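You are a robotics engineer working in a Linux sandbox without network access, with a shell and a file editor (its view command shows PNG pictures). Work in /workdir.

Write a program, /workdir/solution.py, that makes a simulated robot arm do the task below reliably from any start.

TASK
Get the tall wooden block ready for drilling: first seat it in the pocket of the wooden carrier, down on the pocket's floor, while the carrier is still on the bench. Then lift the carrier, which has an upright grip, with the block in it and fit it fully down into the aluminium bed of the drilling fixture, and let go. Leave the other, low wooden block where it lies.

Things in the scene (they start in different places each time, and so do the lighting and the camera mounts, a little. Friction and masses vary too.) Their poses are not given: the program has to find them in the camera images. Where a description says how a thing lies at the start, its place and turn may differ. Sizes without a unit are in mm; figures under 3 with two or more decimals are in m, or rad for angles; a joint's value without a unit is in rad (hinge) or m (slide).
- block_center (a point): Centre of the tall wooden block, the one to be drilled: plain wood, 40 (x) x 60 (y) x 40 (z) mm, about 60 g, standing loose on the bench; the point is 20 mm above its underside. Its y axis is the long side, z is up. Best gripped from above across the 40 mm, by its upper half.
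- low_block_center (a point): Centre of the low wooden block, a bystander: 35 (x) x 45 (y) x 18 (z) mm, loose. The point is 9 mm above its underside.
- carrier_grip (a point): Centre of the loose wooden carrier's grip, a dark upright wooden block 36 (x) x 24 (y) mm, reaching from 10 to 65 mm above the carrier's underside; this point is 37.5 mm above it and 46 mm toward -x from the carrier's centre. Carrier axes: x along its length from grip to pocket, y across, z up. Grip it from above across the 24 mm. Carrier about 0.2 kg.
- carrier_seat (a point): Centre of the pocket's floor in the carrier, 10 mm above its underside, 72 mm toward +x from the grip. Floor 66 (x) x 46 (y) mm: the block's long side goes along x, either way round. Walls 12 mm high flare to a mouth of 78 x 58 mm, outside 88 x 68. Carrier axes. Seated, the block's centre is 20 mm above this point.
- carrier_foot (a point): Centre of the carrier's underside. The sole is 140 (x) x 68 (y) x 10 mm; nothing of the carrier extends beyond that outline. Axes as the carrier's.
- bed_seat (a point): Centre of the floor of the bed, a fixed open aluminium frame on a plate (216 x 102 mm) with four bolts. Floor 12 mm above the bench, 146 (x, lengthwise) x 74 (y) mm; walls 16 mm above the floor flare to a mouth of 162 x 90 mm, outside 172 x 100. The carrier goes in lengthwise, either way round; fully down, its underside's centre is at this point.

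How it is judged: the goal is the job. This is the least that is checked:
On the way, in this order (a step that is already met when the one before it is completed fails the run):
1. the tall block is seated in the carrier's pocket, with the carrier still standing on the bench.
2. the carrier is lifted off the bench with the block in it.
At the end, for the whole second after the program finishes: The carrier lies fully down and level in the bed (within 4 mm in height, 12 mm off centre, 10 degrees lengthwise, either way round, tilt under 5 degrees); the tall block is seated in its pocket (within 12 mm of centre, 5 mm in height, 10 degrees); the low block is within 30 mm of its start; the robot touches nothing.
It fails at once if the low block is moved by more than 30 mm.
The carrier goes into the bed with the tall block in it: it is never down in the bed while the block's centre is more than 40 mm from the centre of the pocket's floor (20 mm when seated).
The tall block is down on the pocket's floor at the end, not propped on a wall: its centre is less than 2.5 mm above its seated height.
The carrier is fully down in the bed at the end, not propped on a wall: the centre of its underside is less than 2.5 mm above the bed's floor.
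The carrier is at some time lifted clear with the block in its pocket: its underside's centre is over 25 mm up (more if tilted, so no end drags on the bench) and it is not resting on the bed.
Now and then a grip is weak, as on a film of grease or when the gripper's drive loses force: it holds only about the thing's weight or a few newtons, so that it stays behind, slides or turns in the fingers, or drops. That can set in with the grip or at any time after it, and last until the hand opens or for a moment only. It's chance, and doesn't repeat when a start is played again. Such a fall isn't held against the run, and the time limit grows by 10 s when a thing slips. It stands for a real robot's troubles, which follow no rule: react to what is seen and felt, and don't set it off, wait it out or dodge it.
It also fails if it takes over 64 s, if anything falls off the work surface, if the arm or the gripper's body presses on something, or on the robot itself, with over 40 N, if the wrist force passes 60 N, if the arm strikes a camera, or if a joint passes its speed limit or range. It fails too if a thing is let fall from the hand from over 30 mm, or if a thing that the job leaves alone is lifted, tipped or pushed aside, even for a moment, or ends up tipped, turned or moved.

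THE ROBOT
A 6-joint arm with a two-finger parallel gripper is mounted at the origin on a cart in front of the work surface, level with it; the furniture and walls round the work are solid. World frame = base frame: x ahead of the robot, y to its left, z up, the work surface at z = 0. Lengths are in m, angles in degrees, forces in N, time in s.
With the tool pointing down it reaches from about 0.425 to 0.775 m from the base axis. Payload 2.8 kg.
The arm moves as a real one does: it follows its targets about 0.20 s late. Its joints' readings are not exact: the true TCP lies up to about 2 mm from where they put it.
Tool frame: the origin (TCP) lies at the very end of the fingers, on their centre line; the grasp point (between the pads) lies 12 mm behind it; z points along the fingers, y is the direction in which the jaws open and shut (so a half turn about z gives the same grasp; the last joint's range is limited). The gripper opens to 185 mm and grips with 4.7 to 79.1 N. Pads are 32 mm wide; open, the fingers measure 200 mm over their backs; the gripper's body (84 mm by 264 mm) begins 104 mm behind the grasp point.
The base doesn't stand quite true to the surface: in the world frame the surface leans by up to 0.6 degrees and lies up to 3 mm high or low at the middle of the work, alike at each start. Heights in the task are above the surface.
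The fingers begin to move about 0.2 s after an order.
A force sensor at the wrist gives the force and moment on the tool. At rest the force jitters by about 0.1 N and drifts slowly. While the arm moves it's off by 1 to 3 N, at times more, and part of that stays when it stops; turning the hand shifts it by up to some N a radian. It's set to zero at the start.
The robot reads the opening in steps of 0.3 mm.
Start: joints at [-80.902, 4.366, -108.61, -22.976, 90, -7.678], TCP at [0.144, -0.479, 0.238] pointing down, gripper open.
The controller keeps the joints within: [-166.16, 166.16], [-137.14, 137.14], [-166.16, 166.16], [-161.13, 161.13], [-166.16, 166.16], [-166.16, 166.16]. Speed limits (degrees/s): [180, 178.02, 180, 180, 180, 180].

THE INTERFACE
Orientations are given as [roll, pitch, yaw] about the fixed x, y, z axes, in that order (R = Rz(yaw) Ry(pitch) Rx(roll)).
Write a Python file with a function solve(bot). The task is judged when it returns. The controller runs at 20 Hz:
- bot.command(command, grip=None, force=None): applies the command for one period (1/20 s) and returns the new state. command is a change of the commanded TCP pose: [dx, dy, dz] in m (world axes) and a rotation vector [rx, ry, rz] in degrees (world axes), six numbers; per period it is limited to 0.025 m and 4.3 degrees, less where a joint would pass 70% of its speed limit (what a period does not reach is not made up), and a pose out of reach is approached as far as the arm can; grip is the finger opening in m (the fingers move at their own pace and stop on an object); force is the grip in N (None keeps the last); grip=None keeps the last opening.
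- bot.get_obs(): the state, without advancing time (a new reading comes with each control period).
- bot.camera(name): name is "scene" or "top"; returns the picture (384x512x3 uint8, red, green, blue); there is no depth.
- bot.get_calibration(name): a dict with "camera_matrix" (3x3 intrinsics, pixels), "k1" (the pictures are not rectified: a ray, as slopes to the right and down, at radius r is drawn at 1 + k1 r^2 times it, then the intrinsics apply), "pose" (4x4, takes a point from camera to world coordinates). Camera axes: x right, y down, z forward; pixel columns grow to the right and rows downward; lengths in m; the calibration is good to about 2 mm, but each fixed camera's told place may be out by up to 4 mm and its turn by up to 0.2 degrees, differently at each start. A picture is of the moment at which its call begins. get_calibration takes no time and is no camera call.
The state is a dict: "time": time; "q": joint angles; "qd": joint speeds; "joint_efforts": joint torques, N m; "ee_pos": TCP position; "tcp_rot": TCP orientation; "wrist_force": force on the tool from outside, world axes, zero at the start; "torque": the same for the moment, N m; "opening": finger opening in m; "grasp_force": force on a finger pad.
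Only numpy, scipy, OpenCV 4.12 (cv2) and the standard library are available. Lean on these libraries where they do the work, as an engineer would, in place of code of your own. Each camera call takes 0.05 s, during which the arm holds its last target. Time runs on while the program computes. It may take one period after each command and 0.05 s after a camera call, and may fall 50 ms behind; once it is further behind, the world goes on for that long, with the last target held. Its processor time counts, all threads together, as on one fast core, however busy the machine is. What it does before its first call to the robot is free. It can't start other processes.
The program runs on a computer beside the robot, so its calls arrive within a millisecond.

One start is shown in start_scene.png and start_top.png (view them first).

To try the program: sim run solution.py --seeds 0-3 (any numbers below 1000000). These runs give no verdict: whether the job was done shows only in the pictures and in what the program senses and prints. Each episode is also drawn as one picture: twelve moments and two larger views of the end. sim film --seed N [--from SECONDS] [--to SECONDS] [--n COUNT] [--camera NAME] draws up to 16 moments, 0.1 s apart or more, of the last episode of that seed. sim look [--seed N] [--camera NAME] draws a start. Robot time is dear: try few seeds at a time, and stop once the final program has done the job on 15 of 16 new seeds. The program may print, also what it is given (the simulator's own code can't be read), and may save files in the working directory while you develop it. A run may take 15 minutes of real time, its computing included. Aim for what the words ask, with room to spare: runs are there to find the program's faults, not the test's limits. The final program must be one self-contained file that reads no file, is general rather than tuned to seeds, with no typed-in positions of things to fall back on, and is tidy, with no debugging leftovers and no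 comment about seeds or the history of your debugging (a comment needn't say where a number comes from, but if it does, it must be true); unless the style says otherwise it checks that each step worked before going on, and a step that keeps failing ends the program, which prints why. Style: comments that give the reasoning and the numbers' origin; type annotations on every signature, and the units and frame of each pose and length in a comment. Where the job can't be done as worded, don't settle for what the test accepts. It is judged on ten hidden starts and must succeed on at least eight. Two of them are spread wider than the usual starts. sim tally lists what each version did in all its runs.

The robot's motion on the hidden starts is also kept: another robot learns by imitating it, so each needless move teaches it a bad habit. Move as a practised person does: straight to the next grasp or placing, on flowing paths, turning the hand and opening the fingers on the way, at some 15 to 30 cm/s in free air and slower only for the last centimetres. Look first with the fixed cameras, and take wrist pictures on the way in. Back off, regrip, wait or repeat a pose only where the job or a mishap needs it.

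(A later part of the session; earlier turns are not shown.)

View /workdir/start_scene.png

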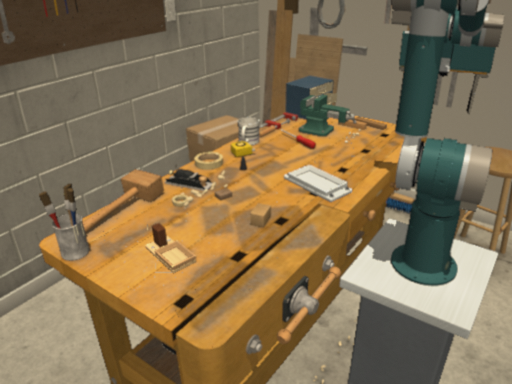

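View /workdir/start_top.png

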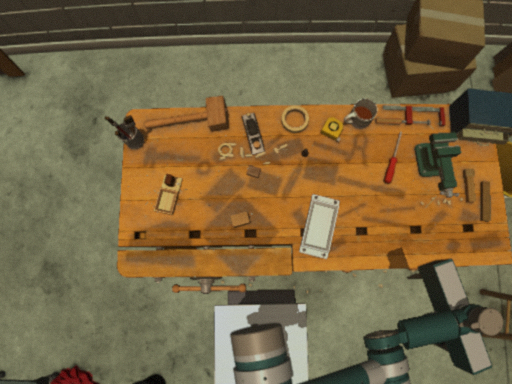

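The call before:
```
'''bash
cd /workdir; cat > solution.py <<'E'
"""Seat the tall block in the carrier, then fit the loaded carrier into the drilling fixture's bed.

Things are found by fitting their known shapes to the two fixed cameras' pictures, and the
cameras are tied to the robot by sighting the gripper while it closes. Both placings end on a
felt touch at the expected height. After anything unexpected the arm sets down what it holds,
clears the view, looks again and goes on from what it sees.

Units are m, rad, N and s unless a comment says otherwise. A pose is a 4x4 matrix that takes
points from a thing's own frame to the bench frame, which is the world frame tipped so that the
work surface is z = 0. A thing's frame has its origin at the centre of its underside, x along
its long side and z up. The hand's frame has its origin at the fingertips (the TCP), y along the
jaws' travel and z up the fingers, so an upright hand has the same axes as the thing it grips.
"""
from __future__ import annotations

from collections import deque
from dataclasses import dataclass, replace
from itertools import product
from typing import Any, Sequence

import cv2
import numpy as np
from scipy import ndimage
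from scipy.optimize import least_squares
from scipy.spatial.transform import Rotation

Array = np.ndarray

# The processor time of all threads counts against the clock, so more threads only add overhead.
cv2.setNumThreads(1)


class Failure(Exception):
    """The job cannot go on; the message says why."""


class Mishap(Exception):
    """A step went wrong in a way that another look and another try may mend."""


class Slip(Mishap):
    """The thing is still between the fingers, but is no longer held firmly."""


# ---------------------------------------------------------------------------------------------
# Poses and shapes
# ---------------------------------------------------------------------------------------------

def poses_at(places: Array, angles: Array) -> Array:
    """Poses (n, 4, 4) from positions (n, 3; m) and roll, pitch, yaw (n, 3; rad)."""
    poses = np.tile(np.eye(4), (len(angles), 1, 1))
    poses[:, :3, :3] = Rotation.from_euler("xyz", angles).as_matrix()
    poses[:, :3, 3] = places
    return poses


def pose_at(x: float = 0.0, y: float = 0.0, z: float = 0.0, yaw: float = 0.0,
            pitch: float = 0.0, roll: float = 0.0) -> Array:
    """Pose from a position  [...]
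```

    from_top, from_side = texture(top), texture(side)
    half, reach = 12, 8  # cells: 75 mm patches; 24 mm covers both cameras' errors, seen aslant
    edge = half + reach
    points, shifts, weights = [], [], []
    for i, j in product(range(edge, GRID.shape[0] - edge, half),
                        range(edge, GRID.shape[1] - edge, half)):
        score = cv2.matchTemplate(from_side[i - edge:i + edge + 1, j - edge:j + edge + 1],
                                  from_top[i - half:i + half + 1, j - half:j + half + 1],
                                  cv2.TM_CCOEFF_NORMED)
        _, best, _, (b, a) = cv2.minMaxLoc(score)
        if best < 0.8 or not (0 < a < 2 * reach and 0 < b < 2 * reach):
            continue
        s = score[a - 1:a + 2, b - 1:b + 2].astype(float)
        cross = (s[0, 2] + s[2, 0] - s[0, 0] - s[2, 2]) / 4
        sharpness = np.array([[2 * best - s[0, 1] - s[2, 1], cross],
                              [cross, 2 * best - s[1, 0] - s[1, 2]]])
        values, axes = np.linalg.eigh(sharpness)
        if values[0] <= 0:
            continue
        peak = np.linalg.solve(sharpness, [(s[2, 1] - s[0, 1]) / 2, (s[1, 2] - s[1, 0]) / 2])
        points.append(GRID[i, j])
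        shifts.append([*(np.array([a, b]) - reach + peak.clip(-1, 1)) * CELL, 0.0])
        # A seam fixes only the direction across it: weigh by the peak's sharpness, such that
        # a crisp mark counts as good to about 1.5 mm.
        weights.append(np.sqrt(values / 0.1)[:, None] * axes.T / 0.0015)
    if len(points) < 8:
        raise Failure("the two cameras' pictures of the bench do not match")
    return top.project(np.array(points)), side.project(np.add(points, shifts)), np.array(weights)


def mark_offset(top: View, hand: Array) -> Array | None:
    """How far (x, y; m, hand frame) the gripper's plate seems to lie from where the robot has it.

    None if the arm or its shadow hides too much of the plate's edges.
    """
    steps = np.arange(-145, 146) * 0.001  # a 1 mm grid, so indices below are mm from the centre
    blue = top.sample(apply(hand, level_grid(steps[100:-100], steps, MARK_HEIGHT)))[..., 2]
    blue = cv2.GaussianBlur(blue, None, 1.0)  # the plate is pale; bench and arm have little blue
    # Profiles across the plate near each end, clear of the wrist, and along each half of it.
    strips = ([blue[:, 25:55].mean(axis=1), blue[:, -55:-25].mean(axis=1)],
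              [blue[28:45].mean(axis=0), blue[46:63].mean(axis=0)])
    offset = []
    for profiles, half_size in zip(strips, MARK_HALF_SIZE):
        found = []
        for profile, sign in product(profiles, (1, -1)):
            fall = -np.gradient(profile[len(profile) // 2::sign])
            first = round(half_size * 1000) - 11  # no camera error exceeds 11 mm
            at = first + int(fall[first:first + 23].argmax())
            if fall[at] > 5 and profile[len(profile) // 2 + sign * (at - 6)] > 100:  # grey levels
                weights = (fall[at - 3:at + 4] - fall[at] / 2).clip(0)
                found.append(sign * (np.average(np.arange(at - 3, at + 4), weights=weights) / 1000
                                     - half_size))
        agreeing = [value for value in found if abs(value - np.median(found)) < 0.0015]
        if len(agreeing) < 2:
            return None
        offset.append(np.mean(agreeing))
    return np.array(offset)


class Cameras:
    """The two fixed cameras, with their told poses corrected by what they see."""

    NAMES = ("top", "scene")

    def __init__(self, bot: Any) -> None:
        self.bot = bot
        self.told = []
        for name in self.NAMES:
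            calibration = bot.get_calibration(name)
            matrix = np.array(calibration["camera_matrix"])
            self.told.append(View(self.picture(name, 2), matrix[0, 0], matrix[:2, 2],
                                  calibration["k1"], BENCH_FROM_WORLD @ calibration["pose"]))
        self.matches = match_bench(*self.told)
        self.sightings: list[tuple[Array, Array]] = []  # (m, bench frame; pixel in the top view)
        self.errors = np.zeros(12)  # of both told poses, in standard deviations
        self.top, self.side = self.register((3.0, 1.5, 1.0, 1.0))

    def picture(self, name: str, count: int) -> Array:
        """The mean of some pictures from one camera, which lessens their noise."""
        return np.mean([self.bot.camera(name) for _ in range(count)], axis=0, dtype=np.float32)

    def fresh_views(self) -> list[View]:
        """New pictures from the top and the side."""
        return [replace(view, image=self.picture(name, 2))
                for name, view in zip(self.NAMES, (self.top, self.side))]

    def register(self, tolerances: Sequence[float]) -> list[View]:
        """Correct the poses as little as makes them agree with each other and with the robot.

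        There is one round for each tolerance (standard deviations). Marks that disagree by more,
        as those on raised things do, count less in it.
        """
        def corrected(errors: Array) -> list[View]:
            return [replace(view, pose=nudged(view.pose, *np.split(error * CAMERA_SPREAD, 2)))
                    for view, error in zip(self.told, np.split(errors, 2))]

        def gaps(top: View, side: View) -> Array:
            in_top, in_side, weights = self.matches
            apart = top.locate(in_top) - side.locate(in_side)
            return np.einsum("nij,nj->ni", weights, apart[:, :2])

        def residuals(errors: Array, trust: Array) -> Array:
            top, side = corrected(errors)
            # A sighting is taken as good to 0.15 pixels, which is about 0.5 mm.
            return np.concatenate([errors, (gaps(top, side) * trust).ravel()]
                                  + [(top.project(point) - pixel) / 0.15
                                     for point, pixel in self.sightings])

        for tolerance in tolerances:
            apart = np.linalg.norm(gaps(*corrected(self.errors)), axis=1, keepdims=True)
            trust = 1 / (1 + (apart / tolerance) ** 2)
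            self.errors = least_squares(residuals, self.errors, args=(trust,), max_nfev=4).x
        return corrected(self.errors)

    def sight(self, hand: Array) -> None:
        """Tie the cameras to the robot by a picture of the hand, which is at this pose."""
        offset = mark_offset(replace(self.top, image=self.picture("top", 1)), hand)
        if offset is not None:
            self.sightings.append((apply(hand, [0.0, 0.0, MARK_HEIGHT]),
                                   self.top.project(apply(hand, [*offset, MARK_HEIGHT]))))
            self.top, self.side = self.register((1.0,))


# ---------------------------------------------------------------------------------------------
# Fitting a shape to the pictures
# ---------------------------------------------------------------------------------------------

FINE = 4    # drawn points per pixel, each way
BLUR = 0.8  # pixels: about the softness of edges in the pictures
ON_LEVEL = (0, 1, 5)  # a thing that stands level can only shift in x and y, and turn about z
ANY_WAY = (0, 1, 2, 3, 4, 5)


class Window:
    """The part of one picture round a thing, where drawings of the thing are compared with it."""

    def __init__(self, view: View, thing: Thing, others: Sequence[Thing]) -> None:
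        corners = view.project(apply(thing.pose, thing.shape.faces)).reshape(-1, 2)
        limit = np.array(view.image.shape[1::-1])
        self.low = np.clip(corners.min(axis=0).astype(int) - 7, 0, limit - 8)
        high = np.clip(corners.max(axis=0).astype(int) + 9, self.low + 8, limit)
        self.view = view
        self.image = view.image[self.low[1]:high[1], self.low[0]:high[0]]
        columns, rows = np.meshgrid(*map(np.arange, self.low, high))
        self.rays = view.rays(np.dstack([columns, rows])).astype(np.float32)
        self.fine_rays = cv2.resize(self.rays, None, fx=FINE, fy=FINE)
        self.pixel_index = np.kron(np.arange(rows.size).reshape(rows.shape),
                                   np.ones((FINE, FINE), int))
        self.others_nearness = np.zeros(self.pixel_index.shape, np.float32)
        for other in others:
            self.draw(other, self.others_nearness)

    def draw(self, thing: Thing, nearness: Array) -> Array:
        """Draw into a buffer of inverse depths (1/m); returns each point's face number, or 0."""
        faces = apply(thing.pose, thing.shape.faces)
        normals = thing.shape.normals @ thing.pose[:3, :3].T
        offsets = np.einsum("ij,ij->i", faces[:, 0] - self.view.eye, normals)
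        outlines = (self.view.project(faces) - self.low + 0.5) * FINE - 0.5
        lows = np.maximum(outlines.min(axis=1).astype(int), 0)
        highs = np.minimum(outlines.max(axis=1).astype(int) + 2, nearness.shape[::-1])
        labels = np.zeros(nearness.shape, np.uint8)
        for k in np.flatnonzero((offsets < -0.005) & (highs > lows).all(axis=1)):
            area = np.s_[lows[k, 1]:highs[k, 1], lows[k, 0]:highs[k, 0]]
            near = cv2.transform(self.fine_rays[area], normals[k:k + 1] / offsets[k])
            mask = np.zeros(near.shape, np.uint8)
            cv2.fillConvexPoly(mask, np.rint((outlines[k] - lows[k]) * 16).astype(np.int32), 1,
                               shift=4)
            front = (mask > 0) & (near > nearness[area])
            np.copyto(nearness[area], near, where=front)
            labels[area][front] = k + 1
        return labels

    def compare(self, thing: Thing) -> tuple[Array, Array]:
        """Draw the thing in the face colours that suit the picture best.

        Returns, for the pixels on and next to it, picture less drawing (n, 3) and the drawing's
        change (n, 3, 6) with the thing's shift (per m) and turn (per rad) in bench axes.
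        """
        nearness = self.others_nearness.copy()
        labels = self.draw(thing, nearness)
        if not labels.any():
            return np.zeros((0, 3)), np.zeros((0, 3, 6))
        rows, columns = self.image.shape[:2]
        count = len(thing.shape.faces) + 1
        cover = np.bincount((self.pixel_index * count + labels).ravel(),
                            minlength=rows * columns * count).reshape(rows, columns, count)[..., 1:]
        cover = cover[..., cover.any(axis=(0, 1))].astype(np.float32) / FINE ** 2
        cover = cv2.GaussianBlur(cover, (5, 5), BLUR).reshape(rows, columns, -1)
        share = cover.sum(axis=2)

        # What lies behind the outline is guessed from the pixels just outside it.
        outside = (share < 0.04).astype(np.float32)
        spread = np.dstack([self.image * outside[..., None], outside])
        spread = cv2.GaussianBlur(spread, None, 1.0) + 1e-3 * cv2.GaussianBlur(spread, None, 3.0)
        behind = spread[..., :3] / (spread[..., 3:] + 1e-9)

        used = share > 0.02
        design = cover[used]
        target = self.image[used] - (1 - share[used, None]) * behind[used]
        # A face seen edge-on could take any colour, so each is drawn a little toward the mean
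        # colour at its place.
        mean = design.T @ self.image[used] / (design.sum(axis=0)[:, None] + 1e-6)
        colours = np.linalg.solve(design.T @ design + 0.1 * np.eye(design.shape[1]),
                                  design.T @ target + 0.1 * mean).clip(0, 255)
        drawing = (cover @ colours + (1 - share[..., None]) * behind).astype(np.float32)

        def slope(dx: int, dy: int) -> Array:
            """The drawing's gradient, less that of the surroundings, which do not move."""
            whole, still = (cv2.Sobel(layer, -1, dx, dy, ksize=1, scale=0.5)[used]
                            for layer in (drawing, behind))
            return whole - (1 - share[used, None]) * still

        # A pixel on the outline moves with the nearest part of the thing.
        own = cv2.dilate(nearness * (labels > 0), np.ones((5, 5)))[FINE // 2::FINE, FINE // 2::FINE]
        own = np.where(own > 0, own, cv2.dilate(own, np.ones((7, 7))))[used].clip(0.1)
        points = self.view.eye + self.rays[used] / own[:, None]
        shift = 1e-4  # m, for the derivative of the projection
        flow = (self.view.project(points[:, None] + shift * np.eye(3))
                - self.view.project(points)[:, None]).transpose(0, 2, 1) / shift
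        flow = np.dstack([flow, np.cross((points - thing.pose[:3, 3])[:, None], flow)])
        return (self.image - drawing)[used], -np.dstack([slope(1, 0), slope(0, 1)]) @ flow


def fit(views: Sequence[View], thing: Thing, others: Sequence[Thing] = (),
        freedom: Sequence[int] = ON_LEVEL) -> tuple[Thing, float]:
    """Refine a pose that is right to a pixel or two, by Gauss-Newton on picture less drawing.

    The others may hide parts of the thing. Also returns the misfit: what is left unexplained,
    as a share of the edges' strength.
    """
    windows = [Window(view, thing, others) for view in views]
    freedom = list(freedom)
    damping = np.diag(np.array([1 / 0.004] * 3 + [1 / 0.15] * 3)[freedom] ** 2)  # 1/m, 1/rad
    for _ in range(3 * len(freedom)):
        errors, changes = map(np.concatenate, zip(*(window.compare(thing) for window in windows)))
        # 12 grey levels allows for grain and noise; shadows and bolts lie beyond, and count less.
        weights = 1 / np.sqrt(12.0 ** 2 + (errors ** 2).mean(axis=1))
        system = (changes[..., freedom] * weights[:, None, None]).reshape(-1, len(freedom))
        step = np.zeros(6)
        step[freedom] = np.linalg.solve(system.T @ system + damping,
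                                        system.T @ (errors * weights[:, None]).ravel())
        thing = Thing(thing.shape, nudged(thing.pose, step[:3], step[3:]))
        if np.abs(step[:3]).max() < 1e-4 and np.abs(step[3:]).max() < 2e-3:
            break
    strength = np.linalg.norm(changes[..., :3], axis=(1, 2)).sum() * CELL
    return thing, float(np.linalg.norm(errors, axis=1).sum() / (strength + 1e-6))


# ---------------------------------------------------------------------------------------------
# Finding things
# ---------------------------------------------------------------------------------------------

DIRECTIONS = 12  # edge directions told apart, 15 degrees each


def edge_maps(view: View) -> Array:
    """How surely (0 to 1) a colour edge runs through each pixel, for each direction."""
    image = cv2.GaussianBlur(np.log(view.image + 20), None, 0.6)  # in logs, shade matters little
    gx, gy = (cv2.Sobel(image, -1, dx, 1 - dx, scale=0.125) for dx in (1, 0))
    channels = np.array([[1.0, 1.0, 0.7]])  # the wood's weak blue is the noisiest
    xx, xy, yy = (cv2.transform(part, channels) for part in (gx * gx, gx * gy, gy * gy))
    angles = np.arange(DIRECTIONS, dtype=np.float32) * np.pi / DIRECTIONS
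    across = np.array([np.sqrt(np.abs(xx * s * s - xy * (2 * s * c) + yy * c * c))
                       for s, c in zip(np.sin(angles), np.cos(angles))])
    strength = np.maximum(across - 1.5 * np.roll(across, DIRECTIONS // 2, axis=0), 0)
    # Saturating lets a faint but whole outline beat a few strong edges of something else.
    return strength / (strength + 0.04)


def peaks(score: Array, count: int, least: float) -> Array:
    """Bench points (m) of the highest local maxima of a score on the grid, within reach."""
    highest = (score == cv2.dilate(score, np.ones((13, 13)))) & (score > least)
    highest &= np.hypot(GRID[..., 0], GRID[..., 1]) < REACH[1] + 0.025
    return GRID[highest][np.argsort(-score[highest])[:count]]


def turned_poses(place: Array, pivot: Sequence[float], yaws: Array,
                 tilts: Sequence[float] = (0.0,)) -> Array:
    """Poses at these yaws, pitches and rolls (degrees) that keep a pivot (m, own frame) at a place."""
    return poses_at(place, np.radians(list(product(tilts, tilts, yaws)))) @ pose_at(*-np.array(pivot))


class Look:
    """One look through both cameras, and the searches on it."""

    def __init__(self, top: View, side: View) -> None:
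        self.top, self.side = self.views = top, side
        self.edges = [edge_maps(view) for view in self.views]

    def edge_scores(self, shape: Shape, poses: Array, shifts: Array = np.zeros((1, 3))) -> Array:
        """Mean edge evidence (0 to 1) for each pose (n, 4, 4) at each small shift (k, 3; m)."""
        rotations, origins = poses[:, :3, :3].transpose(0, 2, 1), poses[:, None, :3, 3]
        points = shape.edge_points @ rotations + origins
        ahead = points + 0.005 * shape.edge_runs @ rotations
        normals, corners = shape.normals @ rotations, shape.faces[:, 0] @ rotations + origins
        centre = points.mean(axis=(0, 1))
        scores = np.zeros((len(poses), len(shifts)))
        for view, edges in zip(self.views, self.edges):
            seen = (((view.eye - corners) * normals).sum(axis=2) > 0) @ shape.edge_faces > 0
            weights = (seen / seen.sum(axis=1, keepdims=True)).astype(np.float32)
            pixels = view.project(points)
            runs = view.project(ahead) - pixels
            layer = np.rint(np.arctan2(runs[..., 1], runs[..., 0]) * DIRECTIONS / np.pi) % DIRECTIONS
            # Each direction's map lies below the last, so one remap reads them all.
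            stacked = edges.reshape(-1, edges.shape[2])
            pixels[..., 1] += layer * edges.shape[1]
            pixels = pixels.astype(np.float32)
            moves = (view.project(centre + shifts) - view.project(centre)).astype(np.float32)
            for k, (right, down) in enumerate(moves):
                found = cv2.remap(stacked, pixels[..., 0] + right, pixels[..., 1] + down,
                                  cv2.INTER_LINEAR)
                scores[:, k] += np.einsum("ij,ij->i", found, weights) / 2
        return scores

    def best_poses(self, shape: Shape, poses: Array, reach: float,
                   rises: Sequence[float] = (0.0,)) -> tuple[Array, Array]:
        """Edge scores and poses, best first, with each pose moved within reach (m) to its best."""
        steps = np.arange(-reach, reach + 1e-6, CELL)
        shifts = np.array(list(product(steps, steps, rises)))
        scores = self.edge_scores(shape, poses, shifts)
        poses = poses.copy()
        poses[:, :3, 3] += shifts[scores.argmax(axis=1)]
        order = np.argsort(-scores.max(axis=1))
        return scores.max(axis=1)[order], poses[order]

    def doubt(self, thing: Thing, misfit: float) -> float:
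        """How unlike the real thing a fitted one looks: about 0 if true, 0.4 or more for clutter."""
        doubt = 0.4 + 0.15 * misfit - self.edge_scores(thing.shape, thing.pose[None])[0, 0]
        if thing.shape in (BLOCK, LOW_BLOCK):  # plain wood has an even top
            length, width, height = thing.shape.extent
            steps = np.linspace(-0.7, 0.7, 12)
            top = self.top.sample(apply(thing.pose, level_grid(steps * length, steps * width, height)))
            doubt += 2 * np.log(top + 20).std(axis=(0, 1)).mean()
        return float(doubt)

    def fitted(self, shape: Shape, pose: Array, others: Sequence[Thing],
               freedom: Sequence[int] = ON_LEVEL) -> tuple[float, Thing]:
        """The doubt and the thing after refining a rough pose."""
        thing, misfit = fit(self.views, Thing(shape, pose), others, freedom)
        return self.doubt(thing, misfit), thing

    def standing(self, shape: Shape, groups: Sequence[Array], reach: float,
                 others: Sequence[Thing]) -> list[tuple[float, Thing]]:
        """Doubts and fits of a level thing, for the most promising groups of rough poses."""
        guesses = [self.best_poses(shape, poses, reach) for poses in groups]
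        guesses.sort(key=lambda guess: -guess[0][0])
        return [self.fitted(shape, poses[0], others)
                for scores, poses in guesses[:3] if scores[0] > 0.75 * guesses[0][0][0]]

    def propped(self, shape: Shape, poses: Array, reach: float,
                others: Sequence[Thing]) -> list[tuple[float, Thing]]:
        """Doubts and fits of a thing that may lie tilted, up to a wall's height above the poses."""
        _, poses = self.best_poses(shape, poses, reach, np.arange(0.004, 0.031, 0.006))
        random = np.random.default_rng(0)
        found = []
        for pose in poses[:4]:
            for size in (1.0, 0.6, 0.3):  # close in on the edges from the coarse steps above
                steps = random.normal(size=(2, 150, 3)) * size
                steps[:, 0] = 0
                trials = pose @ poses_at(steps[0] * 0.002, steps[1] * 0.07)
                pose = trials[self.edge_scores(shape, trials).argmax()]
            found.append(self.fitted(shape, pose, others, ANY_WAY))
        return found

    def find_bed(self) -> list[tuple[float, Thing]]:
        """The bed is a bright colourless patch of its plate's size."""
        colours = self.top.sample(GRID + [0, 0, BED_FLOOR])
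        metal = (colours.min(axis=2) > 0.65 * colours.max(axis=2)) & (colours[..., 0] > 70)
        metal = ndimage.binary_fill_holes(ndimage.binary_closing(metal, np.ones((3, 3))))
        metal = ndimage.binary_opening(metal, np.ones((5, 5)))
        groups = []
        for contour in cv2.findContours(metal.astype(np.uint8), cv2.RETR_EXTERNAL,
                                        cv2.CHAIN_APPROX_SIMPLE)[0]:
            (j, i), (a, b), angle = cv2.minAreaRect(contour)
            if np.abs(np.array([max(a, b), min(a, b)]) * CELL - 2 * BED.extent[:2]).max() < 0.05:
                groups.append(turned_poses(GRID[round(i), round(j)], (0, 0, 0),
                                           90 * (a > b) - angle + np.arange(-9, 10, 3)))
        return self.standing(BED, groups, 0.024, [])

    def grip_spots(self, rise: float) -> Array:
        """Bench points (m) over which both cameras see the dark red grip, raised by rise (m)."""
        def darkness(view: View, z: float) -> Array:
            colours = cv2.blur(view.sample(GRID + [0, 0, z + rise]), (3, 3)) + 1
            red = colours[..., 0] / colours[..., 1]  # 1 for black and grey, over 3 for red paint
            dark = 1 - colours[..., 1] / np.median(colours[..., 1])
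            return dark.clip(0, 0.7) * ((red - 1.1) / 0.3).clip(0, 1) * (red < 3)

        score = np.min([darkness(self.top, GRIP_TOP), darkness(self.side, 0.035),
                        darkness(self.side, 0.055)], axis=0)
        score = cv2.GaussianBlur(score, None, 2.0)
        return peaks(score, 4, max(0.15, 0.6 * score.max()))

    def find_carrier(self, bed: Thing) -> list[tuple[float, Thing]]:
        """A carrier on the bench: it is swung round each likely grip."""
        groups = [turned_poses(spot, (GRIP_X, 0, 0), np.arange(0, 360, 6))
                  for spot in self.grip_spots(0.0)]
        return self.standing(CARRIER, groups, 0.009, [bed])

    def block_spots(self, height: float, taken: Sequence[Thing]) -> Array:
        """Bench points (m), off the things in taken, where plain wood of this height (m) may stand.

        Stains and shadows lie in the bench, so the pictures laid flat on it agree there. Behind
        a raised thing they differ, while at the height of its top they agree again.
        """
        def flat(view: View, z: float) -> Array:
            return cv2.GaussianBlur(np.log(view.sample(GRID + [0, 0, z]) + 20), None, 1.0)

        difference = flat(self.side, 0.0) - flat(self.top, 0.0)
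        levels = (difference * 100 + 128).clip(0, 255).astype(np.uint8)  # medianBlur needs bytes
        exposure = (cv2.medianBlur(levels, 51).astype(np.float32) - 128) / 100
        raised = np.minimum(np.linalg.norm(difference - exposure, axis=2) / 0.2, 1)
        behind = np.zeros(raised.shape)
        for z in np.array([0.2, 0.5, 0.8]) * height:
            beyond = self.side.eye + (GRID + [0, 0, z] - self.side.eye) / (1 - z / self.side.eye[2])
            cells = ((beyond - GRID[0, 0]) / CELL)[..., 1::-1].astype(np.float32)
            behind += cv2.remap(raised, cells, None, cv2.INTER_LINEAR) / 3

        above = flat(self.top, height)
        unlike = np.linalg.norm(flat(self.side, height) - above - exposure, axis=2)
        # Plain wood is warm in colour but not red, and not far from the bench in brightness.
        red, green, blue = cv2.split(above)
        wood = (red - blue > 0.3) & (red - green < 0.55) & (abs(green - np.median(green) + 0.3) < 0.65)
        score = cv2.blur(behind * np.exp(-(unlike / 0.25) ** 2) * wood, (9, 9))
        for thing in taken:
            score[thing.covers(GRID, 0.01)] = 0
        return peaks(score, 8, 0.1)

    def find_block(self, shape: Shape, others: Sequence[Thing]) -> list[tuple[float, Thing]]:
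        """A block of this shape standing on the bench, clear of the others."""
        groups = [turned_poses(spot, (0, 0, 0), np.arange(0, 180, 12))
                  for spot in self.block_spots(shape.extent[2], others)]
        return [(doubt, block) for doubt, block in self.standing(shape, groups, 0.021, others)
                if not any(other.covers(block.pose[:3, 3], 0.005) for other in others)]


def likeliest(found: Sequence[tuple[float, Thing]], limit: float = 0.4) -> Thing | None:
    """The thing with the least doubt, if that is under the limit."""
    doubt, thing = min(found, key=lambda pair: pair[0], default=(np.inf, None))
    return thing if doubt < limit else None


def is_seated(thing: Thing, seat: Array) -> bool:
    """Whether the thing is down in the seat (a pose), either way round.

    Both seats leave 3 mm each side; the rest of each limit allows for the cameras.
    """
    error = relative(seat, thing.pose)
    return bool(np.abs(error[:2, 3]).max() < 0.005 and abs(error[2, 3]) < 0.0025
                and tilt_of(error) < np.radians(4) and abs(wrap(yaw_of(error), np.pi)) < np.radians(9))


@dataclass(frozen=True)
class Scene:
    """Where the things are believed to be. The low block, only ever avoided, may be unseen."""
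    bed: Thing
    carrier: Thing
    block: Thing
    low_block: Thing | None

    @property
    def pocket(self) -> Array:
        """The pose of a seated block."""
        return self.carrier.pose @ BLOCK_IN_CARRIER

    @property
    def berth(self) -> Array:
        """The pose of a carrier fully down in the bed."""
        return self.bed.pose @ CARRIER_IN_BED

    @property
    def fixed(self) -> list[Thing]:
        """The things that the job does not move."""
        return [thing for thing in (self.bed, self.low_block) if thing is not None]

    def seen_anew(self, old: View, new: View) -> Scene:
        """The scene as the same pictures give it after a correction of the top camera's pose."""
        def moved(thing: Thing | None) -> Thing | None:
            if thing is None:
                return None
            place = thing.pose[:3, 3]
            return Thing(thing.shape,
                         nudged(thing.pose, new.locate(old.project(place), place[2]) - place))
        return Scene(*map(moved, (self.bed, self.carrier, self.block, self.low_block)))


def first_survey(look: Look) -> Scene:
    """Find everything while it all stands on the bench."""
    bed = likeliest(look.find_bed())
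    if bed is None:
        raise Failure("the bed is not to be seen")
    carrier = likeliest(look.find_carrier(bed))
    if carrier is None:
        raise Failure("the carrier is not to be seen")
    block = likeliest(look.find_block(BLOCK, [bed, carrier]), 0.5)
    if block is None:
        raise Failure("the tall block is not to be seen")
    low_block = likeliest(look.find_block(LOW_BLOCK, [bed, carrier, block]), 0.5)
    # Now that all are known, leave out of each fit what the others hide.
    scene = Scene(bed, carrier, block, low_block)
    return replace(scene, carrier=fit(look.views, carrier, [block, *scene.fixed])[0],
                   block=fit(look.views, block, [carrier, *scene.fixed])[0])


def later_survey(look: Look, scene: Scene) -> Scene | None:
    """Find the carrier and the block after a mishap, when they may lie in or on other things.

    A tilted pose has more freedom to flatter a fit, so it has to beat a level one by a margin.
    """
    def handicapped(found: Sequence[tuple[float, Thing]]) -> list[tuple[float, Thing]]:
        return [(doubt + 0.03, thing) for doubt, thing in found]

    tilts = (-20, -10, 0, 10, 20)  # degrees: a 16 mm wall under the 68 mm sole gives 14
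    found = look.find_carrier(scene.bed)
    found += look.standing(CARRIER, [scene.berth @ np.array(EITHER_WAY)], 0.003, scene.fixed)
    for spot in look.grip_spots(0.015)[:2]:
        if any(thing.covers(spot, 0.12) for thing in scene.fixed):  # the sole's length from the grip
            poses = turned_poses(spot + [0, 0, 0.05], (GRIP_X, 0, 0.05), np.arange(0, 360, 10), tilts)
            found += handicapped(look.propped(CARRIER, poses, 0.003, scene.fixed))
    carrier = likeliest(found, 0.3)
    if carrier is None:
        return None

    others = [carrier, *scene.fixed]
    pocket = carrier.pose @ BLOCK_IN_CARRIER
    found = look.find_block(BLOCK, others)
    found.append(look.fitted(BLOCK, pocket, others))
    if likeliest(found[:-1], 0.1) is None:
        spots = [spot for spot in look.block_spots(0.055, [])
                 if any(thing.covers(spot, 0.03) for thing in others)]
        for spot in [pocket[:3, 3] * [1, 1, 0], *spots[:3]]:
            poses = turned_poses(spot + [0, 0, 0.02], (0, 0, 0.02), np.arange(0, 180, 15), tilts)
            found += handicapped(look.propped(BLOCK, poses, 0.015, others))
    block = likeliest(found, 0.3)
    if block is None:
        return None
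    freedom = ON_LEVEL if tilt_of(carrier.pose) < 1e-6 else ANY_WAY
    return replace(scene, block=block,
                   carrier=fit(look.views, carrier, [block, *scene.fixed], freedom)[0])


# ---------------------------------------------------------------------------------------------
# The arm
# ---------------------------------------------------------------------------------------------

PERIOD = 0.05
TRAVEL_SPEED, LIFT_SPEED = 0.28, 0.18  # m/s
TURN_SPEED = np.radians(75)            # rad/s; the controller allows 86 degrees/s
TOOL_FROM_HAND = pose_at(roll=np.pi)   # the robot's tool frame has z down the fingers
# The start pose shows that the arm's plane passes this far (m) beside the base axis.
ARM_OFFSET = 0.067
WRIST_RANGE = np.radians(158)  # the last joint stops at 166 degrees
# From pressing the fingertips on the bench: moments are about a point this far (m) above them.
SENSOR_HEIGHT = 0.258
# From carrying the carrier: the moment (N m) that each m/s^2 of the hand's own motion adds.
HAND_INERTIA = 0.176


def bearing(pose: Array) -> float:
    """The first joint's angle (rad) with the hand upright at this pose."""
    x, y = pose[:2, 3]
    return float(np.arctan2(y, x) - np.arcsin(ARM_OFFSET / np.hypot(x, y)))


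def wrist_angle(pose: Array) -> float:
    """The last joint's angle (rad) with the hand upright at this pose."""
    return wrap(bearing(pose) - yaw_of(pose))


def turn_between(start: Array, goal: Array) -> float:
    """The hand's turn about z (rad), the way round that keeps the last joint in its range."""
    return bearing(goal) - bearing(start) - wrist_angle(goal) + wrist_angle(start)


def eased(steps: Array, ramp: float) -> Array:
    """Progress (0 to 1) after each period of these steps, with changes of speed spread over ramp (s)."""
    window = np.hanning(max(round(ramp / PERIOD), 1) + 2)[1:-1]
    progress = np.cumsum(np.convolve(steps, window))
    return progress / progress[-1]


def even_steps(amount: float, speed: float) -> Array:
    """Equal steps, one per period, that add up to the amount at no more than the speed."""
    count = max(int(np.ceil(amount / speed / PERIOD)), 1)
    return np.full(count, max(amount, 1e-6) / count)


def plan_path(start: Array, goal: Array, height: float, slow_stretch: float = 0.0,
              slow_speed: float = LIFT_SPEED) -> Array:
    """Hand poses, one per period: up to the height (m), across, and down along the goal's z axis.

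    The three parts overlap, so that the corners are rounded and the hand never stops between
    them. The last slow_stretch (m) of the way down is at slow_speed (m/s).
    """
    rise, drop = max(height - start[2, 3], 0.0), max(height - goal[2, 3], 0.0)
    down = -goal[:3, 2] * drop / goal[2, 2]
    across = goal[:3, 3] - down - start[:3, 3] - [0, 0, rise]
    first, last = Rotation.from_matrix([start[:3, :3], goal[:3, :3]]).as_euler("xyz")
    turns = np.r_[(last - first)[:2], turn_between(start, goal)]
    duration = max(np.linalg.norm(across) / TRAVEL_SPEED, np.linalg.norm(turns) / TURN_SPEED)

    slow = min(slow_stretch, drop)
    rising = eased(even_steps(rise, LIFT_SPEED), 0.35)
    crossing = eased(even_steps(duration, 1.0), np.clip(0.3 + duration / 2, 0.3, 0.7))
    sinking = eased(np.r_[even_steps(drop - slow, LIFT_SPEED), even_steps(slow, slow_speed)], 0.35)
    # The hand is within 2 mm of the upright line until it is three quarters up, and again from
    # when it is a quarter down. The hand's turn counts as a swing of a point 0.1 m from its axis.
    near = 0.002 / max(np.linalg.norm(across), 0.1 * np.linalg.norm(turns), 0.004)
    wait = max(np.searchsorted(rising, 0.75) - np.searchsorted(crossing, near), 0) * (rise > 0.002)
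    arrive = max(wait + np.searchsorted(crossing, 1 - near) - np.searchsorted(sinking, 0.25), 0)
    count = max(wait + len(crossing), (arrive + len(sinking)) * (drop > 0.002),
                len(rising) * (rise > 0.002))

    def timed(progress: Array, delay: int) -> Array:
        return np.r_[np.zeros(delay), progress, np.ones(count)][:count, None]

    crossed = timed(crossing, wait)
    places = (start[:3, 3] + timed(rising, 0) * [0, 0, rise] + crossed * across
              + timed(sinking, arrive) * down)
    # A straight line may cut inside the arm's reach; bow it out by just what that takes.
    radii = np.hypot(places[:, :1], places[:, 1:2])
    arch = np.sin(np.pi * crossed)
    bow = ((min(REACH[0], radii[0, 0], radii[-1, 0]) - radii) / np.maximum(arch, 0.3)).max()
    places[:, :2] *= 1 + max(bow, 0.0) * arch / radii
    return poses_at(places, first + crossed * turns)


@dataclass(frozen=True)
class Reading:
    """The robot's state after one period, in the bench frame."""
    time: float
    hand: Array    # pose
    wrench: Array  # force (N) and moment (N m) at the wrist
    opening: float
    squeeze: float


class Arm:
    """The robot, commanded by hand poses in the bench frame."""

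    def __init__(self, bot: Any) -> None:
        self.bot = bot
        self.readings: deque[Reading] = deque(maxlen=40)
        self.record(bot.get_obs())
        self.commanded = self.now.hand
        # The hand comes to rest a mm or two from what is commanded; this is that offset (m).
        self.sag = np.zeros(3)

    @property
    def now(self) -> Reading:
        """The latest reading."""
        return self.readings[-1]

    @property
    def target(self) -> Array:
        """The pose at which the hand will come to rest."""
        return nudged(self.commanded, self.sag)

    def record(self, state: dict[str, Any]) -> None:
        """Keep a state of the robot as a reading."""
        roll, pitch, yaw = np.radians(state["tcp_rot"])
        hand = BENCH_FROM_WORLD @ pose_at(*state["ee_pos"], yaw, pitch, roll) @ TOOL_FROM_HAND
        wrench = np.array([state["wrist_force"], state["torque"]]) @ WORLD_FROM_BENCH[:3, :3]
        self.readings.append(Reading(state["time"], hand, wrench.ravel(), state["opening"],
                                     state["grasp_force"]))

    def step(self, pose: Array | None = None, grip: float | None = None,
             force: float | None = None) -> None:
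        """Spend one period heading for the pose (None: hold), with an opening (m) and force (N)."""
        command = self.commanded if pose is None else nudged(pose, -self.sag)
        old, new = WORLD_FROM_BENCH @ self.commanded, WORLD_FROM_BENCH @ command
        turn = Rotation.from_matrix(new[:3, :3] @ old[:3, :3].T).as_rotvec(degrees=True)
        self.record(self.bot.command(np.r_[new[:3, 3] - old[:3, 3], turn], grip=grip, force=force))
        self.commanded = command

    def recent_wrench(self) -> Array:
        """The median wrench of 0.15 to 0.5 s ago: the sensor's zero wanders as the arm moves."""
        return np.median([reading.wrench for reading in list(self.readings)[-11:-3]], axis=0)

    def pitch_moment(self) -> float:
        """The moment (N m) about the jaws' axis, without the part due to the hand's acceleration.

        It is the median over 0.25 s, which passes over the jolts of the joints' friction.
        """
        readings = list(self.readings)[-7:]
        times = np.array([reading.time for reading in readings])
        hands = np.array([reading.hand for reading in readings])
        body = hands[:, :3, 3] + 0.15 * hands[:, :3, 2]  # about the middle of the gripper's body
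        speeds = np.diff(body, axis=0) / np.diff(times)[:, None]
        accelerations = np.diff(speeds, axis=0) / (times[2:] - times[:-2])[:, None] * 2
        return float(np.median([
            reading.wrench[3:] @ reading.hand[:3, 1] - HAND_INERTIA * rate @ reading.hand[:3, 0]
            for reading, rate in zip(readings[1:-1], accelerations)]))

    def back_off(self) -> None:
        """Give up the way that the lagging hand has still to go, so that it stops pressing."""
        for _ in range(3):  # a period's command is limited to 25 mm
            lead = self.now.hand[:3, 3] - self.target[:3, 3]
            distance = np.linalg.norm(lead)
            self.step(nudged(self.target, lead * min(0.024 / max(distance, 1e-6), 1.0)))
            if distance < 0.024:
                break

    def follow(self, path: Array, grip: float | None = None) -> None:
        """Move the empty hand along a path, stopping if it meets something."""
        for pose in path:
            self.step(pose, grip)
            if len(self.readings) > 10 and np.linalg.norm(
                    (self.now.wrench - self.recent_wrench())[:3]) > KNOCK_FORCE:
                self.back_off()
                raise Mishap("the hand met something")

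    def open(self, opening: float) -> None:
        """Open the fingers (m) and wait until they are nearly there."""
        for _ in range(20):
            self.step(grip=opening)
            if self.now.opening > opening - 0.01:
                return
        raise Failure("the fingers do not open")


# ---------------------------------------------------------------------------------------------
# Gripping and placing
# ---------------------------------------------------------------------------------------------

# The sensor is off by up to 3 N in motion, and by much less while the hand creeps.
KNOCK_FORCE, TOUCH_FORCE, PRESS_FORCE = 10.0, 2.5, 7.0  # N
FLOOR_TOLERANCE = 0.0015  # m: a touch this near the expected height is the floor, not a wall
FUNNEL_STRETCH, FUNNEL_SPEED, TOUCH_SPEED = 0.020, 0.035, 0.008  # m (walls are 16 mm), m/s, m/s
# Height (m) of empty fingertips or a carried underside over the bench: the tallest thing in the
# work area is the carrier's 65 mm grip, and a fall should be no longer than need be.
CLEAR_HEIGHT = 0.078
PAD_WIDTH, FINGER_THICKNESS = 0.032, 0.0075  # m, from the robot's description


@dataclass(frozen=True)
class Grasp:
    """A way to grip a thing."""
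    pose: Array     # of the hand, in the thing's frame
    width: float    # m between the pads when gripped
    opening: float  # m between the pads on the way in and out
    force: float    # N


# The fingers open 12 mm each side, twice the cameras' worst error before the hand is sighted.
# The forces hold many times the weights, yet let a jammed thing slide before the wrist's 60 N.
# The first grasp of each list is the usual one; the rest are for when something is in the way.
BLOCK_GRASPS = [Grasp(pose_at(x, 0.0, z, yaw), width, width + play, 15.0)
                for play, z, (yaw, width), x in product(
                    (0.024, 0.012), (0.020, 0.026, 0.031), ((0.0, 0.040), (np.pi / 2, 0.060)),
                    (0.0, 0.012, -0.012)) if not (yaw and x)]
# Fingertips 31 mm up pass over the pocket's rim and leave 34 mm of the grip between the pads.
CARRIER_GRASPS = [Grasp(pose_at(GRIP_X, 0.0, z), GRIP_WIDTH, GRIP_WIDTH + play, 25.0)
                  for z, play in product((0.031, 0.045), (0.024, 0.012))]


def free_grasp(thing: Thing, grasps: Sequence[Grasp], others: Sequence[Thing]) -> Grasp:
    """The first grasp whose open fingers stay 3 mm clear of the other things."""
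    finger = area_points(PAD_WIDTH + 0.006, FINGER_THICKNESS + 0.006)
    for grasp in grasps:
        aside = np.array([0.0, (grasp.opening + FINGER_THICKNESS) / 2, 0.0])
        tips = [apply(thing.pose @ grasp.pose, finger + sign * aside) for sign in (1, -1)]
        if all(other.height_at(tip) < tip[:, 2].min() - 0.0025 for other in others for tip in tips):
            return grasp
    raise Failure("there is no room for the fingers round the thing to be gripped")


def choose_ways(hand: Array, moves: Sequence[tuple[Array, Array, Array]]) -> tuple[Array, Array]:
    """Which way round to grip and to seat in the first move, so that all take the least turning.

    A move is the thing's pose, the hand's pose in its frame, and the seat's pose. Returns the
    first move's grasp pose and seat pose, each turned half round or not.
    """
    def cost(ways: Sequence[Array]) -> float:
        hands = [hand]
        for (start, grasp, seat), gripped, seated in zip(moves, ways[::2], ways[1::2]):
            hands += [start @ grasp @ gripped, seat @ seated @ grasp @ gripped]
        total = 0.0
        for before, after in zip(hands, hands[1:]):
            turning = abs(turn_between(before, after)) / TURN_SPEED
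            travel = np.linalg.norm(after[:3, 3] - before[:3, 3]) / TRAVEL_SPEED
            radius = np.hypot(*after[:2, 3])
            total += (max(turning, travel) + 0.3 * turning
                      + 100 * (abs(wrist_angle(after)) > WRIST_RANGE)
                      + 300 * max(REACH[0] - radius, radius - REACH[1] + 0.01, 0.0))
        return total

    best = min(product(EITHER_WAY, repeat=2 * len(moves)), key=cost)
    return moves[0][1] @ best[0], moves[0][2] @ best[1]


class Load:
    """A thing in the hand, and the watch kept on it."""

    def __init__(self, arm: Arm, thing: Thing, grasp: Grasp, empty_moment: float) -> None:
        self.arm, self.shape, self.grasp = arm, thing.shape, grasp
        # The thing's pose in the hand's frame. The jaws have centred and squared it between them.
        seen = relative(arm.now.hand, thing.pose)
        self.pose = pose_at(seen[0, 3], 0.0, seen[2, 3], yaw_of(np.linalg.inv(grasp.pose)))
        self.start_height = arm.now.hand[2, 3]
        self.lifted_periods = 0
        # The carrier's weight lies beyond its grip, so while it is held level it pitches the
        # hand by about 0.1 N m (measured). The moment goes when it swings down in the fingers.
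        self.empty_moment = empty_moment
        self.moments: deque[float] = deque(maxlen=20)

    def hand_for(self, pose: Array) -> Array:
        """The hand's pose that puts the thing at this pose."""
        return pose @ np.linalg.inv(self.pose)

    def check_present(self) -> None:
        """Raise a Mishap if the fingers have closed on nothing."""
        if self.arm.now.opening < self.grasp.width - 0.006:
            raise Mishap("the thing slid out of the fingers")

    def check_level(self) -> None:
        """Raise a Slip if the carrier's weight no longer pitches the hand."""
        self.lifted_periods += self.arm.now.hand[2, 3] > self.start_height + 0.003
        if self.shape is not CARRIER or self.lifted_periods < 5:
            return
        moment = (self.arm.pitch_moment() - self.empty_moment) * self.pose[0, 0]
        # Compare with the last second as well as with none, since turning shifts the sensor's zero.
        if moment < (np.median(self.moments) - 0.06 if self.moments else 0.045):
            raise Slip("the carrier swung down in the fingers")
        self.moments.append(moment)

    def carry(self, path: Array, watch_level: bool) -> Array:
        """Follow the path to its end or to a first touch on the way down.

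        Returns the wrench as it was before any touch.
        """
        arm = self.arm
        for pose in path:
            arm.step(pose)
            self.check_present()
            free = arm.recent_wrench()
            change = (arm.now.wrench - free)[:3]
            if np.linalg.norm(arm.now.hand[:2, 3] - path[-1, :2, 3]) < 0.006:
                if change[2] > TOUCH_FORCE and arm.now.hand[2, 3] > arm.target[2, 3]:
                    break
            elif np.linalg.norm(change) > KNOCK_FORCE and self.lifted_periods > 5:
                arm.back_off()
                raise Slip("the load met something on the way")
            elif watch_level:
                self.check_level()
        return free

    def off_wall(self, wrench: Array) -> Array:
        """The level direction (bench frame) away from where the wrench says the thing is touched.

        Wood sticks on the flared walls, so the force's own direction says little; its line of
        action, where it crosses the thing's underside, does tell which wall it is.
        """
        thing = self.arm.now.hand @ self.pose
        force, moment = wrench.reshape(2, 3) @ thing[:3, :3]
        sensor = apply(np.linalg.inv(self.pose), [0.0, 0.0, SENSOR_HEIGHT])
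        touch = sensor[:2] + (np.array([-moment[1], moment[0]]) - sensor[2] * force[:2]) / force[2]
        outward = (touch / self.shape.extent[:2]).clip(-1, 1)
        return -thing[:3, :2] @ (outward * (np.abs(outward) > 0.5))

    def settle(self, goal: Array, free: Array) -> bool:
        """Creep down to the goal (a hand pose), giving way to walls. True if the floor was felt."""
        arm = self.arm
        shift = np.zeros(3)
        lowest, idle = np.inf, 0
        while idle < 30:  # periods without getting any lower
            self.check_present()
            wrench = arm.now.wrench - free
            gap = arm.now.hand[2, 3] - goal[2, 3]
            lowest, idle = (gap, 0) if gap < lowest - 0.001 else (lowest, idle + 1)
            z = arm.target[2, 3]
            if wrench[2] > TOUCH_FORCE:
                if gap < FLOOR_TOLERANCE:
                    return bool(gap > -FLOOR_TOLERANCE)
                # Contact is stiff, 5 to 20 N/mm: never aim more than 1.5 mm below the hand.
                z = max(z + (wrench[2] - PRESS_FORCE) * 3e-5, arm.now.hand[2, 3] - 0.0015)
                shift = (shift + 0.0004 * self.off_wall(wrench)).clip(-0.007, 0.007)
            elif gap < -2 * FLOOR_TOLERANCE:
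                return False
            else:
                z -= PERIOD * (TOUCH_SPEED if z < goal[2, 3] + 0.006 else 2 * TOUCH_SPEED)
            arm.step(nudged(goal, [*shift[:2], z - goal[2, 3]]))
        return False


# ---------------------------------------------------------------------------------------------
# The job
# ---------------------------------------------------------------------------------------------

MISHAP_LIMIT = 5


class Job:
    """The steps of the job, and what is believed of the scene between them."""

    def __init__(self, bot: Any) -> None:
        self.cameras = Cameras(bot)
        self.scene = first_survey(Look(self.cameras.top, self.cameras.side))
        self.arm = Arm(bot)
        self.home = self.arm.target
        self.carrier_home = self.scene.carrier.pose

    def run(self) -> None:
        """Work from the scene as it is until the job is seen to be done."""
        for _ in range(MISHAP_LIMIT):
            try:
                self.work()
                if self.looks_done():
                    return
                reason = "the side camera does not show the job as done"
            except Mishap as mishap:
                reason = str(mishap)
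            print(f"{self.arm.now.time:.1f} s: {reason}; looking again")
            self.look_again()
            if self.block_is_seated() and is_seated(self.scene.carrier, self.scene.berth):
                return
        raise Failure(f"{MISHAP_LIMIT} tries went wrong, the last because {reason}")

    def block_is_seated(self) -> bool:
        """Whether the block is believed to be down in the pocket."""
        return is_seated(self.scene.block, self.scene.pocket)

    def work(self) -> None:
        """Do the steps that remain."""
        scene = self.scene
        carrier_is_level = tilt_of(scene.carrier.pose) < np.radians(4)
        if not self.block_is_seated() and not carrier_is_level:
            self.move_carrier(self.carrier_home)
            raise Mishap("the carrier had to be stood on the bench again")
        if not self.block_is_seated():
            self.seat_block()
        if not is_seated(self.scene.carrier, self.scene.berth):
            self.move_carrier(None)
        # Straight up, until the fingers are clear of the grip and of the side camera's sight.
        above = nudged(self.arm.target, [0, 0, 0.11 - self.arm.target[2, 3]])
        self.arm.follow(plan_path(self.arm.target, above, above[2, 3]))

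    def seat_block(self) -> None:
        """Put the block into the carrier's pocket."""
        scene = self.scene
        grasp = free_grasp(scene.block, BLOCK_GRASPS, [scene.carrier, *scene.fixed])
        gripped, seat = choose_ways(self.arm.target, [
            (scene.block.pose, grasp.pose, scene.pocket),
            (scene.carrier.pose, CARRIER_GRASPS[0].pose, scene.berth)])
        grasp, way = replace(grasp, pose=gripped), relative(scene.pocket, seat)
        empty_moment = self.grip(scene.block, grasp)
        load = Load(self.arm, self.scene.block, grasp, empty_moment)
        self.place(load, self.scene.pocket @ way, "block")
        self.scene = replace(self.scene, block=Thing(BLOCK, self.scene.pocket))

    def move_carrier(self, spot: Array | None) -> None:
        """Put the carrier into the bed, or at a spot (a pose) on the bench if one is given."""
        scene = self.scene
        grasp = free_grasp(scene.carrier, CARRIER_GRASPS, [scene.block, *scene.fixed])
        gripped, seat = choose_ways(self.arm.target, [
            (scene.carrier.pose, grasp.pose, scene.berth if spot is None else spot)])
        grasp, way = replace(grasp, pose=gripped), relative(scene.berth, seat)
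        empty_moment = self.grip(scene.carrier, grasp)
        load = Load(self.arm, self.scene.carrier, grasp, empty_moment)
        seat = self.scene.berth @ way
        self.place(load, seat, "carrier")
        self.scene = replace(self.scene, carrier=Thing(CARRIER, seat),
                             block=Thing(BLOCK, seat @ BLOCK_IN_CARRIER))

    def grip(self, thing: Thing, grasp: Grasp) -> float:
        """Go to the thing and close on it. Returns the empty hand's pitch moment (N m) there."""
        arm = self.arm
        goal = thing.pose @ grasp.pose
        error = relative(goal, arm.target)
        # From the seated block the open fingers slide straight along the carrier to its grip.
        if (thing.shape is CARRIER and abs(yaw_of(error)) < 0.05 and abs(error[1, 3]) < 0.008
                and abs(error[2, 3]) < 0.005 and abs(error[0, 3]) < 0.1):
            arm.follow(plan_path(arm.target, goal, 0.0))
        else:
            height = CLEAR_HEIGHT + self.scene.carrier.pose[2, 3]
            arm.follow(plan_path(arm.target, goal, height, 0.015, 0.08), grasp.opening)

        # The fingers start 0.2 s after the order, by when the lagging hand has arrived. That
        # wait is the time to sight the hand.
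        for _ in range(4):
            arm.step(grip=0.0, force=grasp.force)
        empty_moment = arm.pitch_moment()
        before = self.cameras.top
        self.cameras.sight(arm.now.hand)
        self.scene = self.scene.seen_anew(before, self.cameras.top)
        for _ in range(15):
            arm.step()
            if arm.now.squeeze > 0.8 * grasp.force and abs(arm.now.opening - grasp.width) < 0.002:
                arm.sag = arm.now.hand[:3, 3] - arm.commanded[:3, 3]
                return empty_moment
        gripped = arm.now
        arm.open(grasp.opening)
        raise Mishap(f"the fingers closed to {gripped.opening * 1000:.0f} mm with "
                     f"{gripped.squeeze:.0f} N, not to {grasp.width * 1000:.0f} mm with "
                     f"{grasp.force:.0f} N")

    def place(self, load: Load, seat: Array, name: str) -> None:
        """Carry the load to the seat (a pose), feel it down onto the floor and let go."""
        arm = self.arm
        goal = load.hand_for(seat)
        height = CLEAR_HEIGHT - load.pose[2, 3]
        if load.shape is BLOCK and np.linalg.norm(goal[:2, 3] - arm.target[:2, 3]) < 0.02:
            height = goal[2, 3] + FUNNEL_STRETCH  # propped in the pocket, it need only clear the rim
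        path = plan_path(arm.target, goal, height, FUNNEL_STRETCH, FUNNEL_SPEED)
        try:
            if not load.settle(goal, load.carry(path, True)):
                raise Mishap(f"the {name} was not felt to reach the floor")
        except Slip:
            self.set_down(load, path)
            raise
        finally:
            arm.open(load.grasp.opening)

    def set_down(self, load: Load, path: Array) -> None:
        """Lower a slipping load at the nearest free place on its path: the bench, or its seat."""
        arm = self.arm
        others = self.scene.fixed + ([self.scene.carrier] if load.shape is BLOCK else [])
        outline = apply(load.pose, area_points(*2 * load.shape.extent[:2]))
        places = [path[0], path[-1]] + [
            nudged(pose, [0, 0, -load.pose[2, 3] - pose[2, 3]]) for pose in path
            if not any(other.covers(apply(pose, outline), 0.02).any() for other in others)]
        goal = min(places, key=lambda pose: np.linalg.norm(pose[:2, 3] - arm.target[:2, 3]))
        way = plan_path(arm.target, goal, arm.target[2, 3], FUNNEL_STRETCH, FUNNEL_SPEED)
        load.settle(goal, load.carry(way, False))

    def looks_done(self) -> bool:
        """Whether the side camera, which sees under the hand, finds both things in their seats."""
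        side = replace(self.cameras.side, image=self.cameras.picture("scene", 2))
        scene = self.scene
        for thing, other in ((scene.carrier, scene.block), (scene.block, scene.carrier)):
            found, misfit = fit([side], thing, [other, scene.bed])
            print('CHECK', round(misfit, 2), ((found.pose - thing.pose)[:2, 3] * 1000).round(1))
        return True

    def look_again(self) -> None:
        """Swing the arm out of the cameras' way, to the right, and find the loose things anew."""
        arm = self.arm
        loose = (arm.target, self.scene.carrier.pose, self.scene.block.pose)
        # 0.6 rad puts the gripper's 264 mm body well beside them; the start pose is clear of all.
        for heading in (min(map(bearing, loose)) - 0.6, bearing(self.home)):
            swing = max(heading - bearing(self.home), 0.0)
            aside = pose_at(yaw=swing) @ self.home
            aside = aside @ pose_at(yaw=wrist_angle(aside) - wrist_angle(arm.target))
            arm.follow(plan_path(arm.target, aside, CLEAR_HEIGHT + 0.03))
            scene = later_survey(Look(*self.cameras.fresh_views()), self.scene)
            if scene is not None:
                self.scene = scene
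                return
        raise Failure("the carrier or the block is not to be seen, or lies where it cannot be gripped")


def solve(bot: Any) -> None:
    """Do the job, or print why it could not be done."""
    try:
        Job(bot).run()
        print("done: the block is seated in the carrier, and the carrier is down in the bed")
    except (Failure, Mishap) as problem:
        print(f"stopped: {problem}")
E
cat > dev.py <<'E'
import pickle,cv2,numpy as np,time
np.set_printoptions(precision=2,suppress=True,linewidth=170)
class Fake:
    def __init__(s,ims,cal):s.ims=ims;s.cal=cal;s.k=0
    def get_calibration(s,n):return s.cal[n]
    def camera(s,n):s.k+=1;return s.ims[n][s.k%len(s.ims[n])]
def load(s):
    d=pickle.load(open(f'data/s{s}.pkl','rb'));return Fake({c:[d[c][0]]+d['more'][c] for c in('top','scene')},{c:d[c][1] for c in('top','scene')})
def overlay(S,v,things,centre,r=26,k=6):
    c=v.project(centre).astype(int);lo=c-r
    im=cv2.getRectSubPix(v.image.astype(np.uint8),(2*r+1,2*r+1),tuple(map(float,c)))
    im=cv2.resize(im[...,::-1],None,fx=k,fy=k,interpolation=cv2.INTER_CUBIC)
    for t in things:
        if t is None: continue
        F=S.apply(t.pose,t.shape.faces);n=t.shape.normals@t.pose[:3,:3].T
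        for f,nn in zip(F,n):
            if (f[0]-v.eye)@nn<0: cv2.polylines(im,[np.rint(((v.project(f)-lo+.5)*k-.5)*16).astype(np.int32)],True,(255,80,0),1,cv2.LINE_AA,4)
    return im
E
cat > t3.py <<'E'
import solution as S,sys
from dev import *
for s in map(int,sys.argv[1:]):
    t0=time.process_time();C=S.Cameras(load(s));L=S.Look(C.top,C.side);t1=time.process_time();sc=S.first_survey(L);t2=time.process_time()
    f=lambda r:np.sort([a for a,b in r])
    print(s,round(t1-t0,2),round(t2-t1,2),f(L.find_bed()),f(L.find_carrier(sc.bed)),f(L.find_block(S.BLOCK,[sc.bed,sc.carrier])),f(L.find_block(S.LOW_BLOCK,[sc.bed,sc.carrier,sc.block])),'absent',f(L.find_block(S.BLOCK,[sc.bed,sc.carrier,sc.block]))[:1],sc.block.pose[:2,3],sc.low_block and sc.low_block.pose[:2,3])
E
OMP_NUM_THREADS=1 python3 t3.py $(seq 0 15)
```

```text
0 0.26 0.4 [-0.08] [0.05] [0.01] [0.24 0.78] absent [0.39] [ 0.62 -0.06] [0.41 0.03]
1 0.2 0.39 [-0.09] [0.01] [-0.] [0.03 0.69] absent [0.5] [ 0.46 -0.1 ] [0.59 0.02]
2 0.19 0.43 [-0.09] [0.06] [0.28 0.66 1.21] [0.29 0.37 0.51] absent [0.66] [0.54 0.03] [ 0.61 -0.49]
3 0.19 0.48 [-0.07] [-0.02] [0.05] [-0.02] absent [0.69] [ 0.57 -0.11] [0.48 0.  ]
4 0.2 0.59 [-0.1] [0.01] [-0.01  0.5 ] [0.05 0.17 0.93] absent [0.5] [0.49 0.15] [0.61 0.02]
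5 0.18 0.46 [-0.11] [-0.01] [0.02] [0.02 0.16 0.79] absent [0.41] [ 0.7 -0.1] [0.48 0.03]
6 0.23 0.56 [-0.11] [-0.02] [-0.01  0.16] [0.13 0.64 0.79] absent [0.16] [0.43 0.01] [ 0.58 -0.  ]
7 0.25 0.5 [-0.07] [-0.04] [-0.11] [0.02 0.02] absent [] [ 0.62 -0.07] [ 0.47 -0.03]
8 0.19 0.5 [-0.09] [0.] [0.04] [0.07 0.85] absent [0.37] [ 0.55 -0.11] [0.42 0.02]
9 0.19 0.51 [-0.07] [-0.04] [-0.01] [-0.01  0.19] absent [0.64] [0.43 0.07] [ 0.64 -0.03]
10 0.22 0.47 [-0.03] [0.02] [0.07 1.02] [0.1] absent [1.02] [0.54 0.1 ] [0.63 0.03]
11 0.21 0.59 [-0.1] [0.01] [0.16 0.54] [0.23 0.5  0.61] absent [0.54] [ 0.43 -0.08] [ 0.61 -0.01]
12 0.24 0.53 [-0.13] [-0.02] [-0.03] [0.05 0.19] absent [0.91] [0.55 0.03] [0.46 0.03]
13 0.17 0.46 [-0.11] [-0.06] [-0.02  0.16] [0.08 0.18 0.8 ] absent [0.16] [0.66 0.04] [0.47 0.05]
14 0.24 0.49 [-0.05] [0.09] [0.11] [0.11 0.9 ] absent [] [0.68 0.13] [0.43 0.02]
15 0.23 0.6 [-0.11] [-0.03] [0.02 0.22] [-0.    0.53] absent [0.22] [ 0.41 -0.11] [0.64 0.06]
```

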